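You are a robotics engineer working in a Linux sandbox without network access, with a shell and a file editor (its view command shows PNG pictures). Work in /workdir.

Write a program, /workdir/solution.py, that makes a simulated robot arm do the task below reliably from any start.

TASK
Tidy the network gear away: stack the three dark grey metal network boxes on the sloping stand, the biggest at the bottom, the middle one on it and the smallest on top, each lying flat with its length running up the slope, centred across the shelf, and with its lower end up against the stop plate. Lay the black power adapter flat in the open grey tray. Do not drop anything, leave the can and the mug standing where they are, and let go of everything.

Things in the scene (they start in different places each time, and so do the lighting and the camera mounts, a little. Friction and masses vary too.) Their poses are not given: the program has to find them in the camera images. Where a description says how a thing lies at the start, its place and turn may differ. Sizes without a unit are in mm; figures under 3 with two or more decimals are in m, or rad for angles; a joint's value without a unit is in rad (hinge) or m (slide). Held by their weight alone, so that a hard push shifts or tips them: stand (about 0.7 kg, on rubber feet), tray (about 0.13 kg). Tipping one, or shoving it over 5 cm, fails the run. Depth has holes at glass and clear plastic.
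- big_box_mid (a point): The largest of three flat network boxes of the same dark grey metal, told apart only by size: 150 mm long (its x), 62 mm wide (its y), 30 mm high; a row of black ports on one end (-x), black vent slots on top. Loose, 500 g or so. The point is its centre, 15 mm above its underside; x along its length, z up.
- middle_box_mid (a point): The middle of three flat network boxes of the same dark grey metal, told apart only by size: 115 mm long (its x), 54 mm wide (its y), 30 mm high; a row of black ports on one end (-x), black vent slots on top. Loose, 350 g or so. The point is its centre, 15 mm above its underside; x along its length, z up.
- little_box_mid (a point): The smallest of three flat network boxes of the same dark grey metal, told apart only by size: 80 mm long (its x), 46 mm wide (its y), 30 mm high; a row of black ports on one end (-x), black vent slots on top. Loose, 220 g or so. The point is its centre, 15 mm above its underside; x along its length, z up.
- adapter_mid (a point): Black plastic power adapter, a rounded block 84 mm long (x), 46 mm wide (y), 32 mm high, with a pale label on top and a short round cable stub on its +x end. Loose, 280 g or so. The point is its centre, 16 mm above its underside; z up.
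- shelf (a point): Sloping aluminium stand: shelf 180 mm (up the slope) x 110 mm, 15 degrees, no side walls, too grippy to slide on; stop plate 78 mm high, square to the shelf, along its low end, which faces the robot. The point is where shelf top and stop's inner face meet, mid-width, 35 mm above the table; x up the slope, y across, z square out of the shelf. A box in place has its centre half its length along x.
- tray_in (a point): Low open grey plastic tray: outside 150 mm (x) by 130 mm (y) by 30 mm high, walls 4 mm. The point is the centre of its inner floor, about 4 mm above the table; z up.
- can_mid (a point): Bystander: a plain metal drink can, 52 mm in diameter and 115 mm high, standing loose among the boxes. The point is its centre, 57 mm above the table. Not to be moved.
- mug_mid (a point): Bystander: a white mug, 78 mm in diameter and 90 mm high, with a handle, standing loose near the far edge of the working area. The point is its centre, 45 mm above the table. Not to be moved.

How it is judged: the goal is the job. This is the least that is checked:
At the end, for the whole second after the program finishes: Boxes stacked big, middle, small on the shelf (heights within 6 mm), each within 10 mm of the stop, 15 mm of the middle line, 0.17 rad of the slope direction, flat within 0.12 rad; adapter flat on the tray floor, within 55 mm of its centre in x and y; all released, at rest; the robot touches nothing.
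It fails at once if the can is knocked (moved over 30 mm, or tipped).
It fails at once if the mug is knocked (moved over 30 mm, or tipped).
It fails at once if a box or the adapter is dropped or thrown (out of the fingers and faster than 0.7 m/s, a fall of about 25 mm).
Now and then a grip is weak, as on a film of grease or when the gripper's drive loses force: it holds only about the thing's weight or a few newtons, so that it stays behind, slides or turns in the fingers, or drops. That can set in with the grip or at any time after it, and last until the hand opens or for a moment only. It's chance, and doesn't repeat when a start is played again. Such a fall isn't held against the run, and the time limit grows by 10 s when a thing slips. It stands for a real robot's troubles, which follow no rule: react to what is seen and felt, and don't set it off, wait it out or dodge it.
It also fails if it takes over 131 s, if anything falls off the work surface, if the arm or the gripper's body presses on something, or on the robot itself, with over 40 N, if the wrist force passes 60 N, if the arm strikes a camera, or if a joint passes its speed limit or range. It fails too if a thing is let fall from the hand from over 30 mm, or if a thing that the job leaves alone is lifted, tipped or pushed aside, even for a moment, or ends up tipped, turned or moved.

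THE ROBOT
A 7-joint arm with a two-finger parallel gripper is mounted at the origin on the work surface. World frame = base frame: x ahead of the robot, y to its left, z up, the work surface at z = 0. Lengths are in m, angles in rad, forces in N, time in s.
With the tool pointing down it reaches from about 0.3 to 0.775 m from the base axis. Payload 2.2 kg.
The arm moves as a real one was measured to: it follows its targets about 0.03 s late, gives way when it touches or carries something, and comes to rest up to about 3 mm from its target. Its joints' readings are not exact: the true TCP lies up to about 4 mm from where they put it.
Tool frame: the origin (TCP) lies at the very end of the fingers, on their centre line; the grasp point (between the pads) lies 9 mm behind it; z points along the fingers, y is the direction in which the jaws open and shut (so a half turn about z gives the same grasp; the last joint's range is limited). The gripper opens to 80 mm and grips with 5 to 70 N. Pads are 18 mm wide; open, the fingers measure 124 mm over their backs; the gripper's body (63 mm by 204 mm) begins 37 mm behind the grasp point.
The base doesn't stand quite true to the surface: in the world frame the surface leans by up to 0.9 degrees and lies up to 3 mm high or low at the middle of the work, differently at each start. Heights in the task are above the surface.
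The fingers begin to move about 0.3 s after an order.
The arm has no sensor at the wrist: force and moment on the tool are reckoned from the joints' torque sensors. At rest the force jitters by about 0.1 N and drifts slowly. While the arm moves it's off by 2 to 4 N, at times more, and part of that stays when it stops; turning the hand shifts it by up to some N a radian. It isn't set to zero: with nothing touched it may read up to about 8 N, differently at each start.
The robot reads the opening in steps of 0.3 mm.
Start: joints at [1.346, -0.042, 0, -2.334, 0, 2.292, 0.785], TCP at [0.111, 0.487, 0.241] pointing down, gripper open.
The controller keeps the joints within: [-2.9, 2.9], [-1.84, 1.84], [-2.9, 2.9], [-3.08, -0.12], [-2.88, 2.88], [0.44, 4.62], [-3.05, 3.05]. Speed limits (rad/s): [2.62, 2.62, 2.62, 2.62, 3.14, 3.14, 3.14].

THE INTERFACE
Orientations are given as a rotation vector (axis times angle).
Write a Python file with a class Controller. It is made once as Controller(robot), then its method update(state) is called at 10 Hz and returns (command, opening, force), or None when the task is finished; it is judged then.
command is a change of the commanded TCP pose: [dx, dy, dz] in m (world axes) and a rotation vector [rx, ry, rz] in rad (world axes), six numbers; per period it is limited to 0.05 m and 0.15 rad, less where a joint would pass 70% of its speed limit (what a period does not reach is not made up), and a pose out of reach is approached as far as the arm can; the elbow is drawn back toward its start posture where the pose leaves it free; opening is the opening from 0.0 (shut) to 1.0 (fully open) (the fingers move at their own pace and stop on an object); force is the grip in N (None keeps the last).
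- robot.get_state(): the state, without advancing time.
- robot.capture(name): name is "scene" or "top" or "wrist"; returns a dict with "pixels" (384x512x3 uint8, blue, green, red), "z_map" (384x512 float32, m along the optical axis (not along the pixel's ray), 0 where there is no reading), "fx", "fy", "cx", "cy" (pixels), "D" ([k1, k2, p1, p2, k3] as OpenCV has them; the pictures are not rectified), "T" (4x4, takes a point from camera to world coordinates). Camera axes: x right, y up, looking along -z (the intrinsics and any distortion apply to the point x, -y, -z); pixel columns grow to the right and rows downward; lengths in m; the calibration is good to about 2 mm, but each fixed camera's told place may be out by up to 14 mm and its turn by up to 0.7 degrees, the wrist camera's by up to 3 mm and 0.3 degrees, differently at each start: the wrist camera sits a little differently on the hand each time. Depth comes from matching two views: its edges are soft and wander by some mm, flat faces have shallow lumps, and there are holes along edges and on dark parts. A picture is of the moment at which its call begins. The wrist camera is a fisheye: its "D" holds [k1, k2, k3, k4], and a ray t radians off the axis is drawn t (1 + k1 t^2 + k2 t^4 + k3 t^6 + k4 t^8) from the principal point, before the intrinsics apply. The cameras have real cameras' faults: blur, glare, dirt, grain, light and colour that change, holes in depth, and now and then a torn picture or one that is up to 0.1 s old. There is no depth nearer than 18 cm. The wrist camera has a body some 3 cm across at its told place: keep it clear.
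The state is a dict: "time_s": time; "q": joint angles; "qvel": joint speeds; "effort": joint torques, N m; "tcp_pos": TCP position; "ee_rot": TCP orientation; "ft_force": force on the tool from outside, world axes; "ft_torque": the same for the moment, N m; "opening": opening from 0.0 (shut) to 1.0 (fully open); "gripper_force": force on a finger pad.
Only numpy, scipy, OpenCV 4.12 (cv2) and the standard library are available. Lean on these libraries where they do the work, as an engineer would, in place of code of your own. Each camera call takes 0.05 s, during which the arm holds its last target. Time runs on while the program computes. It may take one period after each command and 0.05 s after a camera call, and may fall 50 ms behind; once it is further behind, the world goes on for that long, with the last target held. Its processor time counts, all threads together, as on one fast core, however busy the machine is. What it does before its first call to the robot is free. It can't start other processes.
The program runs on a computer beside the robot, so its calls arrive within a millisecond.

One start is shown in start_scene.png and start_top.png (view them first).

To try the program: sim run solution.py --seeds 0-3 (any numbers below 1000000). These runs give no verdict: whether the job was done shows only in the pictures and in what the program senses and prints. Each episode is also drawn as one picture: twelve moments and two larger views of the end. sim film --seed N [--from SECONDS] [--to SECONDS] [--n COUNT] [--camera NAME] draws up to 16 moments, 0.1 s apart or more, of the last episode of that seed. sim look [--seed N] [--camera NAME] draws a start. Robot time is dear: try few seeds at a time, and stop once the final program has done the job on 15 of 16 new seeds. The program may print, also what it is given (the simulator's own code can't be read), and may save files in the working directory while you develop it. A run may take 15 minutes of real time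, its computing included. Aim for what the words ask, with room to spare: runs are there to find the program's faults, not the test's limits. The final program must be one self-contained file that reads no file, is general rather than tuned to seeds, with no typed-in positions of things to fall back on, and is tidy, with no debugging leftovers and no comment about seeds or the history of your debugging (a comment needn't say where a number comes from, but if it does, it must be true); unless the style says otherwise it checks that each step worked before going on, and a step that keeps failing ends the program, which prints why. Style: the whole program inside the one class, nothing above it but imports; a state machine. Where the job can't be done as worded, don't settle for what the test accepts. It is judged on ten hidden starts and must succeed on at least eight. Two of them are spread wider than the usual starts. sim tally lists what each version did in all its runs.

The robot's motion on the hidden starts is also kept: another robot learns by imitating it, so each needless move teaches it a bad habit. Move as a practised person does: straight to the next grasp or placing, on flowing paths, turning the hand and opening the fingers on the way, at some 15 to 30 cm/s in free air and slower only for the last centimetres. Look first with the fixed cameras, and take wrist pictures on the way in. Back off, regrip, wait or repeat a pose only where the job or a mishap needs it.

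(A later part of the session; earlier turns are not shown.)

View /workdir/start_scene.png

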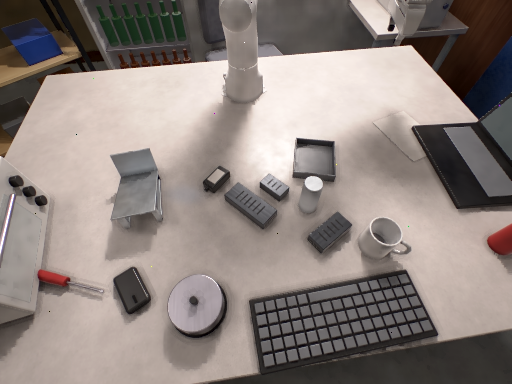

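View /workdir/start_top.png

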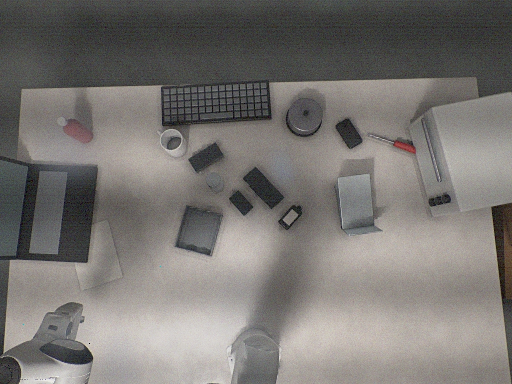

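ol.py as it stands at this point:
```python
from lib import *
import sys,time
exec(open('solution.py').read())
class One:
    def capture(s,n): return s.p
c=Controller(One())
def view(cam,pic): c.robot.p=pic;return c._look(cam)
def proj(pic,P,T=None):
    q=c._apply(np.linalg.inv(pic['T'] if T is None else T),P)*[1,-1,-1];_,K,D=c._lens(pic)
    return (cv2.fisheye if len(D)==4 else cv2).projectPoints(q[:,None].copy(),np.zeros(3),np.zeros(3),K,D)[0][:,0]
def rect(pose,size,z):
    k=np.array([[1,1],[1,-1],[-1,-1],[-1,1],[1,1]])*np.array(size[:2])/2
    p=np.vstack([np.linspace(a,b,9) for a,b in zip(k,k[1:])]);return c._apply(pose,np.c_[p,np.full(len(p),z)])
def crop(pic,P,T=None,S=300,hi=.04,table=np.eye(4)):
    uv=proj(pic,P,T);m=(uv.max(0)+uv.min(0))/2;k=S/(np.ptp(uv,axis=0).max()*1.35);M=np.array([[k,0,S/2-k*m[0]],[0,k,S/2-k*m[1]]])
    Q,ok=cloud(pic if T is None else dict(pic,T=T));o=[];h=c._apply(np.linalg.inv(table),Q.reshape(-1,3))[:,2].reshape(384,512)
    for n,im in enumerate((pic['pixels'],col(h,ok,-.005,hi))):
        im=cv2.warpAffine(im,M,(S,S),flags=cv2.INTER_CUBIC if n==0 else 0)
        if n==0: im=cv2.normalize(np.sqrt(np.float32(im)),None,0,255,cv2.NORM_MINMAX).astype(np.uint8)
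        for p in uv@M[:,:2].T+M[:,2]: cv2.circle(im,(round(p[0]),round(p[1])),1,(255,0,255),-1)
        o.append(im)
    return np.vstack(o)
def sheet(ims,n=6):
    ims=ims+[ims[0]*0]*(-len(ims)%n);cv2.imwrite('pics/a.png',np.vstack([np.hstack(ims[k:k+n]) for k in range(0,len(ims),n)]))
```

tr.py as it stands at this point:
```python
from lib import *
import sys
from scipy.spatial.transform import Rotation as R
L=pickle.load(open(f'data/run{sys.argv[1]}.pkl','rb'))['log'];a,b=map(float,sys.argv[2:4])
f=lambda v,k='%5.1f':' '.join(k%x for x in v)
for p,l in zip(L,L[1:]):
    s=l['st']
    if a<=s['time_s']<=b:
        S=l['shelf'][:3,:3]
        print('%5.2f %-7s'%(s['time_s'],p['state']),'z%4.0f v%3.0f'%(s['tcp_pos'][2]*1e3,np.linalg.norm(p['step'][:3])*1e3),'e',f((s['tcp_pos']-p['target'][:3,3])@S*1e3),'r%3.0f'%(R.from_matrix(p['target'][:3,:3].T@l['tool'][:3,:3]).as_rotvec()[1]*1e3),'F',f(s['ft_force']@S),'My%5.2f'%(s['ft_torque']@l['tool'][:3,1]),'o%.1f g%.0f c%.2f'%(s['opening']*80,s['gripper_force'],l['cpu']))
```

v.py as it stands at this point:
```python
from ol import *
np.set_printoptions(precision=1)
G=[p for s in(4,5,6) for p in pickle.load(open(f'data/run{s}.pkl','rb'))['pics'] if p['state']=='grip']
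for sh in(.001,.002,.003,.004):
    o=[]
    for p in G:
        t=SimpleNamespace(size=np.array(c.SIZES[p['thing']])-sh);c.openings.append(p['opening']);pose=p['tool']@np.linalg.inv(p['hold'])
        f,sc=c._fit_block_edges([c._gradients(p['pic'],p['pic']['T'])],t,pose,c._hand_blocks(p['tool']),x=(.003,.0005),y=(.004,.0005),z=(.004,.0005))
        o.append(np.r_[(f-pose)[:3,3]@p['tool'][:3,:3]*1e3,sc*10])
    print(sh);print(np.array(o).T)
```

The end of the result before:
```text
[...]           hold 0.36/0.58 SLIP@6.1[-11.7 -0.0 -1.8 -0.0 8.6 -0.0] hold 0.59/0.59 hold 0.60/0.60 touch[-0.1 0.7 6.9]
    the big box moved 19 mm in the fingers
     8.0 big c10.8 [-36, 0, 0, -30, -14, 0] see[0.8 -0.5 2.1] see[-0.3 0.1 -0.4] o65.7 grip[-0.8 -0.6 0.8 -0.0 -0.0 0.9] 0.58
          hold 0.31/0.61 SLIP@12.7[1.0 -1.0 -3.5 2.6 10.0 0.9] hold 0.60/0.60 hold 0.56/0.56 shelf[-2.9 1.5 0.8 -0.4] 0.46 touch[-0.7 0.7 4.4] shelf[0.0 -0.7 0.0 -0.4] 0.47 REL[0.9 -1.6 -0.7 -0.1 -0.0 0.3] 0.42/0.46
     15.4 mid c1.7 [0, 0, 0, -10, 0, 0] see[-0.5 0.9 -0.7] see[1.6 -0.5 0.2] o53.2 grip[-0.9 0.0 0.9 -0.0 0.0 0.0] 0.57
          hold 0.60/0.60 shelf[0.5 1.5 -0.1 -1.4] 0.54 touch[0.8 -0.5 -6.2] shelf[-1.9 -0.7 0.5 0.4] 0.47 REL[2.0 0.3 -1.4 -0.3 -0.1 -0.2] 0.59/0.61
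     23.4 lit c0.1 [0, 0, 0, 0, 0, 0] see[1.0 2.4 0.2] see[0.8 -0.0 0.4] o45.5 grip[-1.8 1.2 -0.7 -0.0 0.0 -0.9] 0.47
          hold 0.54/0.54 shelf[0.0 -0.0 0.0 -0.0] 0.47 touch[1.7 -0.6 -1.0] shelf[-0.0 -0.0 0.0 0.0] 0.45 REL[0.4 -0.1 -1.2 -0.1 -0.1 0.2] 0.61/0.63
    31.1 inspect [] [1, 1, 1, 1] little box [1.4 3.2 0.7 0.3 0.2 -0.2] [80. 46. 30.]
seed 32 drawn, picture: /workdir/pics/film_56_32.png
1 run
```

```bash
cd /workdir; cat > cv.py <<'E'
from ol import *
ims=[]
for a in sys.argv[1:]:
    s,t0,t1=a.split(':');P=pickle.load(open(f'data/run{s}.pkl','rb'))['pics']
    for p,n in zip(P,P[1:]):
        if p['cam']=='wrist' and float(t0)<=p['t']<=float(t1) and p['state'] not in('reach','survey'):
            im=np.uint8(255*(p['pic']['pixels']/p['pic']['pixels'].max())**.6);sz=np.array(c.SIZES[p['thing']]);c.openings.append(p['opening']);eye=p['pic']['T'][:3,3]
            pose=p['poses'][p['thing']] if p['state']=='inspect' else p['tool']@np.linalg.inv((n if p['state'] in('grip','carry') else p)['hold'])
            bl=c._hand_blocks(p['tool'])+[(pose,sz-.004)]
            for pts,k in((c._apply(pose,c._block_edges(sz-.0025).reshape(-1,3)),(255,0,255)),(c._apply(p['shelf']@n['trim'],c._stand_edges().reshape(-1,3)),(0,255,0))):
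                pts=pts[~c._hidden(eye,pts,bl)].astype(float)
                if len(pts):
                  for u in proj(p['pic'],pts[::2]): cv2.circle(im,(round(u[0]),round(u[1])),1,k,-1)
            im=im[:330,66:446].copy();cv2.putText(im,'%s %s %.1f'%(s,p['state'],p['t']),(5,20),0,.6,(0,255,255),2);ims.append(im)
sheet(ims,5)
E
python3 cv.py 3:13:15.5 3:29:33 15:10:17.5 15:31:34 32:3:15.5 12:31:33;  python3 tr.py 12 6.3 7.6; python3 tr.py 3 13.3 15.3
```

View /workdir/pics/a.png

```text
 6.31 carry   z  83 v 28 e  -5.3  -5.8   1.4 r  2 F   1.1   1.0  -6.0 My-0.81 o45.5 g60 c0.02
 6.46 carry   z  79 v 28 e  -6.1  -8.0   0.9 r  1 F   1.3  -1.6  -6.0 My-1.17 o45.5 g60 c0.00
 6.56 carry   z  78 v 28 e  -5.8 -11.0   2.9 r  3 F  -1.0  -1.0  -3.6 My-0.99 o45.5 g60 c0.00
 6.66 carry   z  74 v 28 e  -4.8  -5.1   2.7 r  5 F   2.5   3.0  -3.9 My-0.79 o45.5 g60 c0.00
 6.76 carry   z  67 v 26 e  -5.1  -2.7   2.9 r  3 F   2.6   4.4  -2.1 My-1.05 o45.5 g60 c0.00
 6.86 carry   z  56 v 21 e  -3.1  -1.9   4.2 r  2 F   2.6   3.8  -4.1 My-1.03 o45.5 g60 c0.00
 6.96 carry   z  41 v 16 e  -1.4   0.1   3.0 r  1 F   5.1   4.4  -4.1 My-1.04 o45.5 g60 c0.01
 7.11 carry   z  27 v 12 e  -1.1  -0.9   0.4 r -2 F   3.5   3.4  -3.8 My-1.36 o45.5 g60 c0.00
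 7.21 carry   z  21 v  9 e  -1.0  -0.8   2.7 r -1 F   2.5   3.5  -3.3 My-1.19 o45.5 g60 c0.00
 7.31 carry   z  13 v  6 e  -1.2  -0.4   0.6 r -1 F  -0.7   1.8  16.8 My-1.01 o45.5 g60 c0.00
 7.41 release z  13 v  0 e  -0.1   0.1   0.4 r  1 F   0.5   3.4   0.3 My-1.12 o45.5 g60 c0.00
 7.51 release z  13 v  0 e  -0.1   0.1   0.4 r  1 F   1.2   3.4  -0.2 My-1.04 o45.5 g60 c0.00
13.33 carry   z 175 v 19 e  -6.0  -3.1   2.0 r -7 F  -0.9  -0.5  -5.9 My-0.56 o61.2 g60 c0.00
13.43 carry   z 168 v 19 e  -5.7  -3.1   3.2 r -8 F   0.5  -2.4  -3.5 My-0.43 o61.2 g60 c0.00
13.53 carry   z 157 v 21 e  -5.0  -3.4   5.2 r-10 F   1.2  -0.9  -3.9 My-0.40 o61.2 g60 c0.00
13.63 carry   z 139 v 22 e  -3.7  -1.8   5.9 r-11 F   2.4  -0.6  -3.8 My-0.31 o61.2 g60 c0.00
13.73 carry   z 117 v 20 e  -2.9   0.4   2.8 r-12 F  -0.9  -1.2  -5.2 My-0.57 o61.2 g60 c0.02
13.88 carry   z 100 v 17 e  -2.5  -0.6   1.8 r-10 F   0.7  -1.0  -2.4 My-0.43 o61.2 g60 c0.00
13.98 carry   z  90 v 13 e  -1.9  -1.9   4.7 r -6 F   0.8  -1.7  -2.6 My-0.40 o61.2 g60 c0.00
14.08 carry   z  76 v  9 e  -4.0   0.1  -0.2 r -9 F  -0.7   0.8  -5.7 My-0.64 o61.2 g60 c0.00
14.18 carry   z  68 v  7 e  -3.2   0.3  -2.5 r -8 F  -0.1   0.3  -4.9 My-0.49 o61.2 g60 c0.00
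14.28 carry   z  65 v  4 e  -1.8  -0.8  -1.4 r -5 F  -0.1  -1.0  -4.9 My-0.57 o61.2 g60 c0.00
14.38 abut    z  64 v  2 e  -0.6  -0.4  -2.3 r -4 F   2.2  -1.4  -4.9 My-0.10 o61.2 g60 c0.00
14.48 abut    z  64 v  2 e   1.0   0.4  -2.4 r -1 F   3.3  -1.3  -4.8 My 0.08 o61.2 g60 c0.00
14.58 lower   z  63 v  2 e   0.7   0.1  -0.9 r -0 F   2.6  -0.7  -4.4 My 0.01 o61.2 g60 c0.00
14.68 lower   z  62 v  2 e   0.3  -0.2   0.1 r -0 F   2.7  -0.2  -4.5 My 0.04 o61.2 g60 c0.00
14.78 lower   z  62 v  2 e   0.2  -0.2   0.9 r  0 F  -1.1  -1.8   5.5 My-0.65 o61.2 g60 c0.00
14.88 release z  62 v  0 e   0.2  -0.1   0.9 r  0 F  -1.7  -2.2   5.5 My-0.80 o61.2 g60 c0.00
14.98 release z  62 v  0 e   0.2  -0.1   0.9 r  0 F  -1.7  -2.2   5.7 My-0.80 o61.2 g60 c0.00
15.08 release z  62 v  0 e   0.2  -0.1   0.9 r  0 F  -1.9  -2.2   5.6 My-0.82 o61.2 g60 c0.00
15.18 release z  61 v  0 e   0.3   0.4   0.7 r  0 F   0.6  -0.7   0.2 My-0.33 o67.5 g0 c0.17
```

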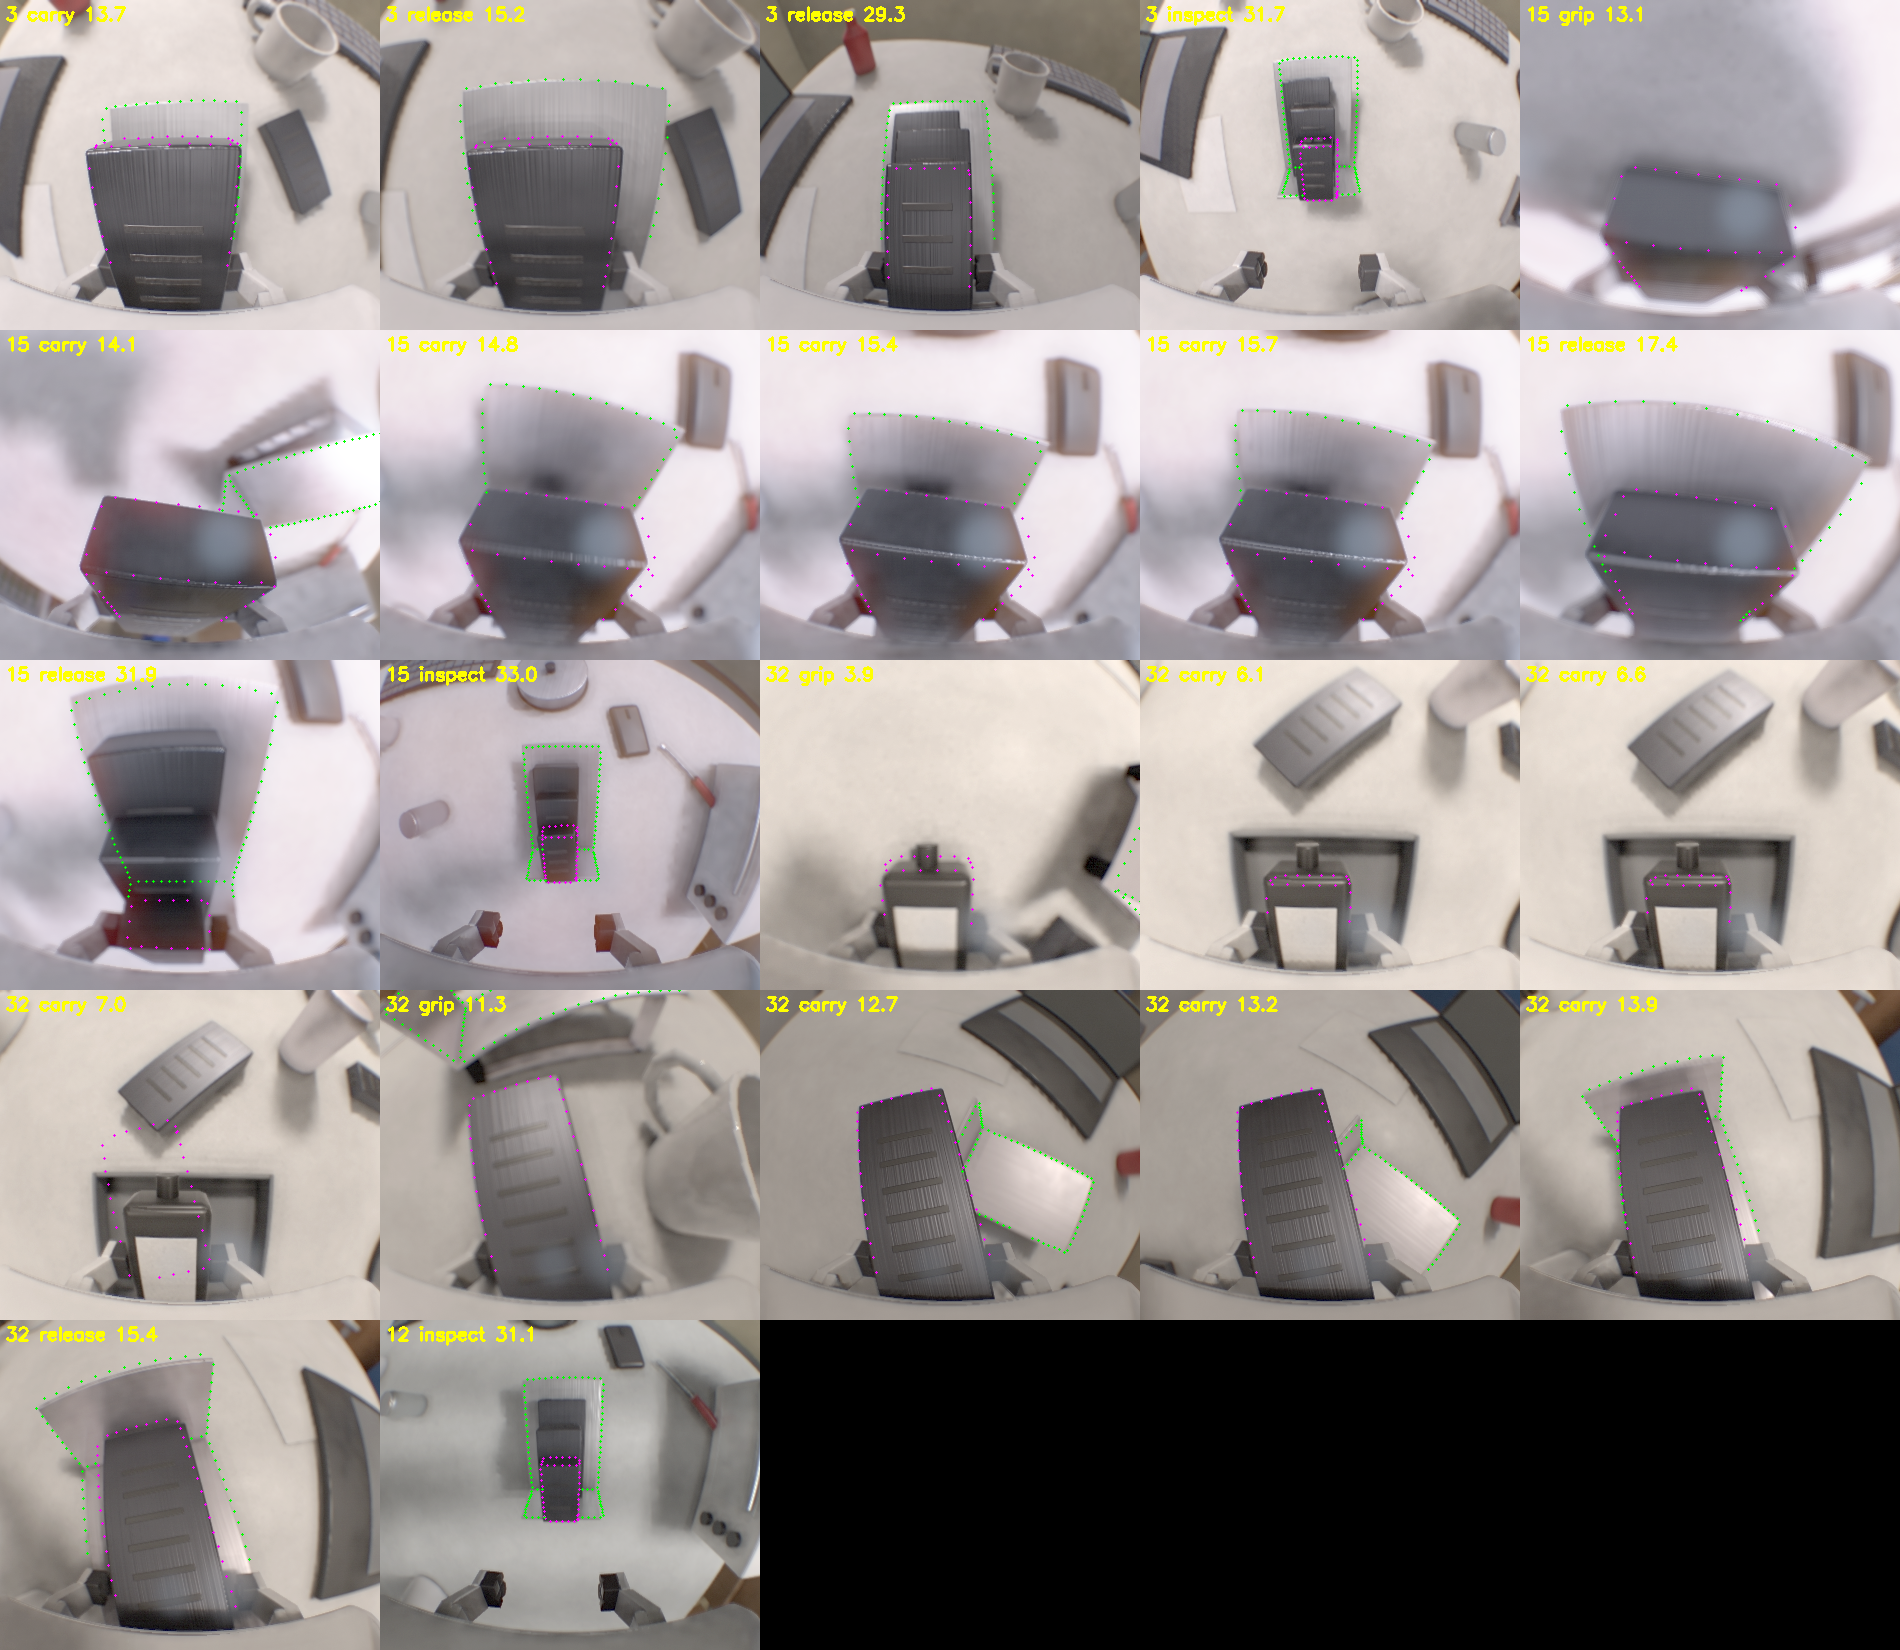

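```bash
cd /workdir; cat > v.py <<'E'
from ol import *
np.set_printoptions(precision=1)
for s in(3,4,5,6,12,15,16,32):
    D=pickle.load(open(f'data/run{s}.pkl','rb'));P=D['pics'];L=D['log'];T={l['st']['time_s']:k for k,l in enumerate(L)}
    Fo=np.array([l['st']['ft_force'] for l in L]);dev=[np.linalg.norm(Fo[k]-np.median(Fo[k-5:k+1],0)) for k in range(6,len(L)) if L[k]['state']==L[k-6]['state'] in('carry','reach')]
    print('seed',s,'dev',np.sort(dev)[-3:])
    for p in P:
        if p['state'] in('grip','carry','release'):
            g=c._gradients(p['pic'],p['pic']['T']);sz=np.array(c.SIZES[p['thing']]);c.openings.append(p['opening'])
        if p['state']=='grip':
            x,y,z=sz/2-[.004,.004,0];pts=c._apply(p['tool']@np.linalg.inv(p['hold']),c._lattice((-x,x,100),(-y,y,60),(z,z,1)))
            pts=pts[~c._hidden(g.eye,pts,c._hand_blocks(p['tool']))];uv=c._apply(g.projection,pts);uv=np.float32(uv[None,:,:2]/uv[None,:,2:]);ref=cv2.remap(g.image,uv,None,1).ravel();print('  ',p['thing'][:3],end=' ')
        if p['state'] in('carry','release'):
            print(p['state'][0],'%.2f'%np.corrcoef(ref,cv2.remap(g.image,uv,None,1).ravel())[0,1],end=' ')
            if p['thing']!='adapter' and p['state']=='carry' and np.linalg.norm(p['step'][:2])<.012:
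                prev=L[T[p['t']]-1]['tool'];o=[]
                bl=c._hand_blocks(p['tool'])+[(p['tool']@np.linalg.inv(p['hold']),sz+.008)]+[(v,np.array(c.SIZES[k])+.006) for k,v in p['poses'].items() if k!=p['thing']]
                for age in(-.25,0,.25,.5,.75,1):
                    sh=p['tool']@np.linalg.inv(c._moved(p['tool'],age*c._difference(prev,p['tool'])))@p['shelf']@p['trim']
                    o.append(c._fit_edges([g],c._stand_edges(),sh,bl,c._stand_base(sh),x=(.014,.001),y=(.012,.001),yaw=(.015,.015))[1])
                print(np.int32(np.array(o)*100),end=' ')
        if p['state']=='release':print()
E
python3 v.py
```

```text
seed 3 dev [4.4 4.4 4.5]
   ada c 0.67 c 0.71    big c 0.26 [39 39 38 37 38 36] r 0.27 
   mid c 0.48 [38 39 41 40 38 36] r 0.31 
   lit c 0.46 c 0.27 [41 43 41 42 50 45] r -0.16 
seed 4 dev [3.8 3.9 4. ]
   ada c 0.91    big c 0.45 [49 52 52 57 57 54] r 0.15 
   mid c 0.64 r 0.56 
   lit c 0.34 c 0.22 [43 46 45 44 38 42] r 0.13 
seed 5 dev [4.4 4.5 5. ]
   big c 0.34 r 0.29 
   mid c -0.17 [44 46 43 41 39 38] r -0.16 
   lit c 0.18 [43 48 49 46 39 37] r 0.25 
   ada c 0.27 c 0.58 seed 6 dev [4.3 4.5 4.6]
   ada c 0.88    big c 0.15 r 0.05 
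   mid c 0.40 c -0.04 [48 52 54  0  0  0] r 0.12 
   lit c 0.01 [34 35 34 33 32 33] r 0.12 
seed 12 dev [4.4 4.6 4.9]
   ada c 0.85 c 0.84    big c 0.47 c 0.51 [28 28 25 20 19 19] r 0.38 
   mid c 0.41 [42 39 37 37 36 32] r 0.26 
   lit c 0.66 c 0.66 [48 49 50 59 61 57] r -0.05 
seed 15 dev [4.6 5.6 6.1]
   ada c 0.94    big c 0.46 c 0.33 [32 31 32 34 32 31] c 0.33 [43 44 47 41 36 36] c 0.32 [44 44 41 41 42 42] r 0.35 
   mid c 0.21 [30 33 29 30 30 32] r 0.24 
Traceback (most recent call last):
  File "/workdir/v.py", line 12, in <module>
    pts=pts[~c._hidden(g.eye,pts,c._hand_blocks(p['tool']))];uv=c._apply(g.projection,pts);uv=np.float32(uv[None,:,:2]/uv[None,:,2:]);ref=cv2.remap(g.image,uv,None,1).ravel();print('  ',p['thing'][:3],end=' ')
                                                                                                                                          ~~~~~~~~~^^^^^^^^^^^^^^^^^^^
cv2.error: OpenCV(4.12.0) /io/opencv/modules/imgproc/src/imgwarp.cpp:1703: error: (-215:Assertion failed) !_map1.empty() in function 'remap'
```

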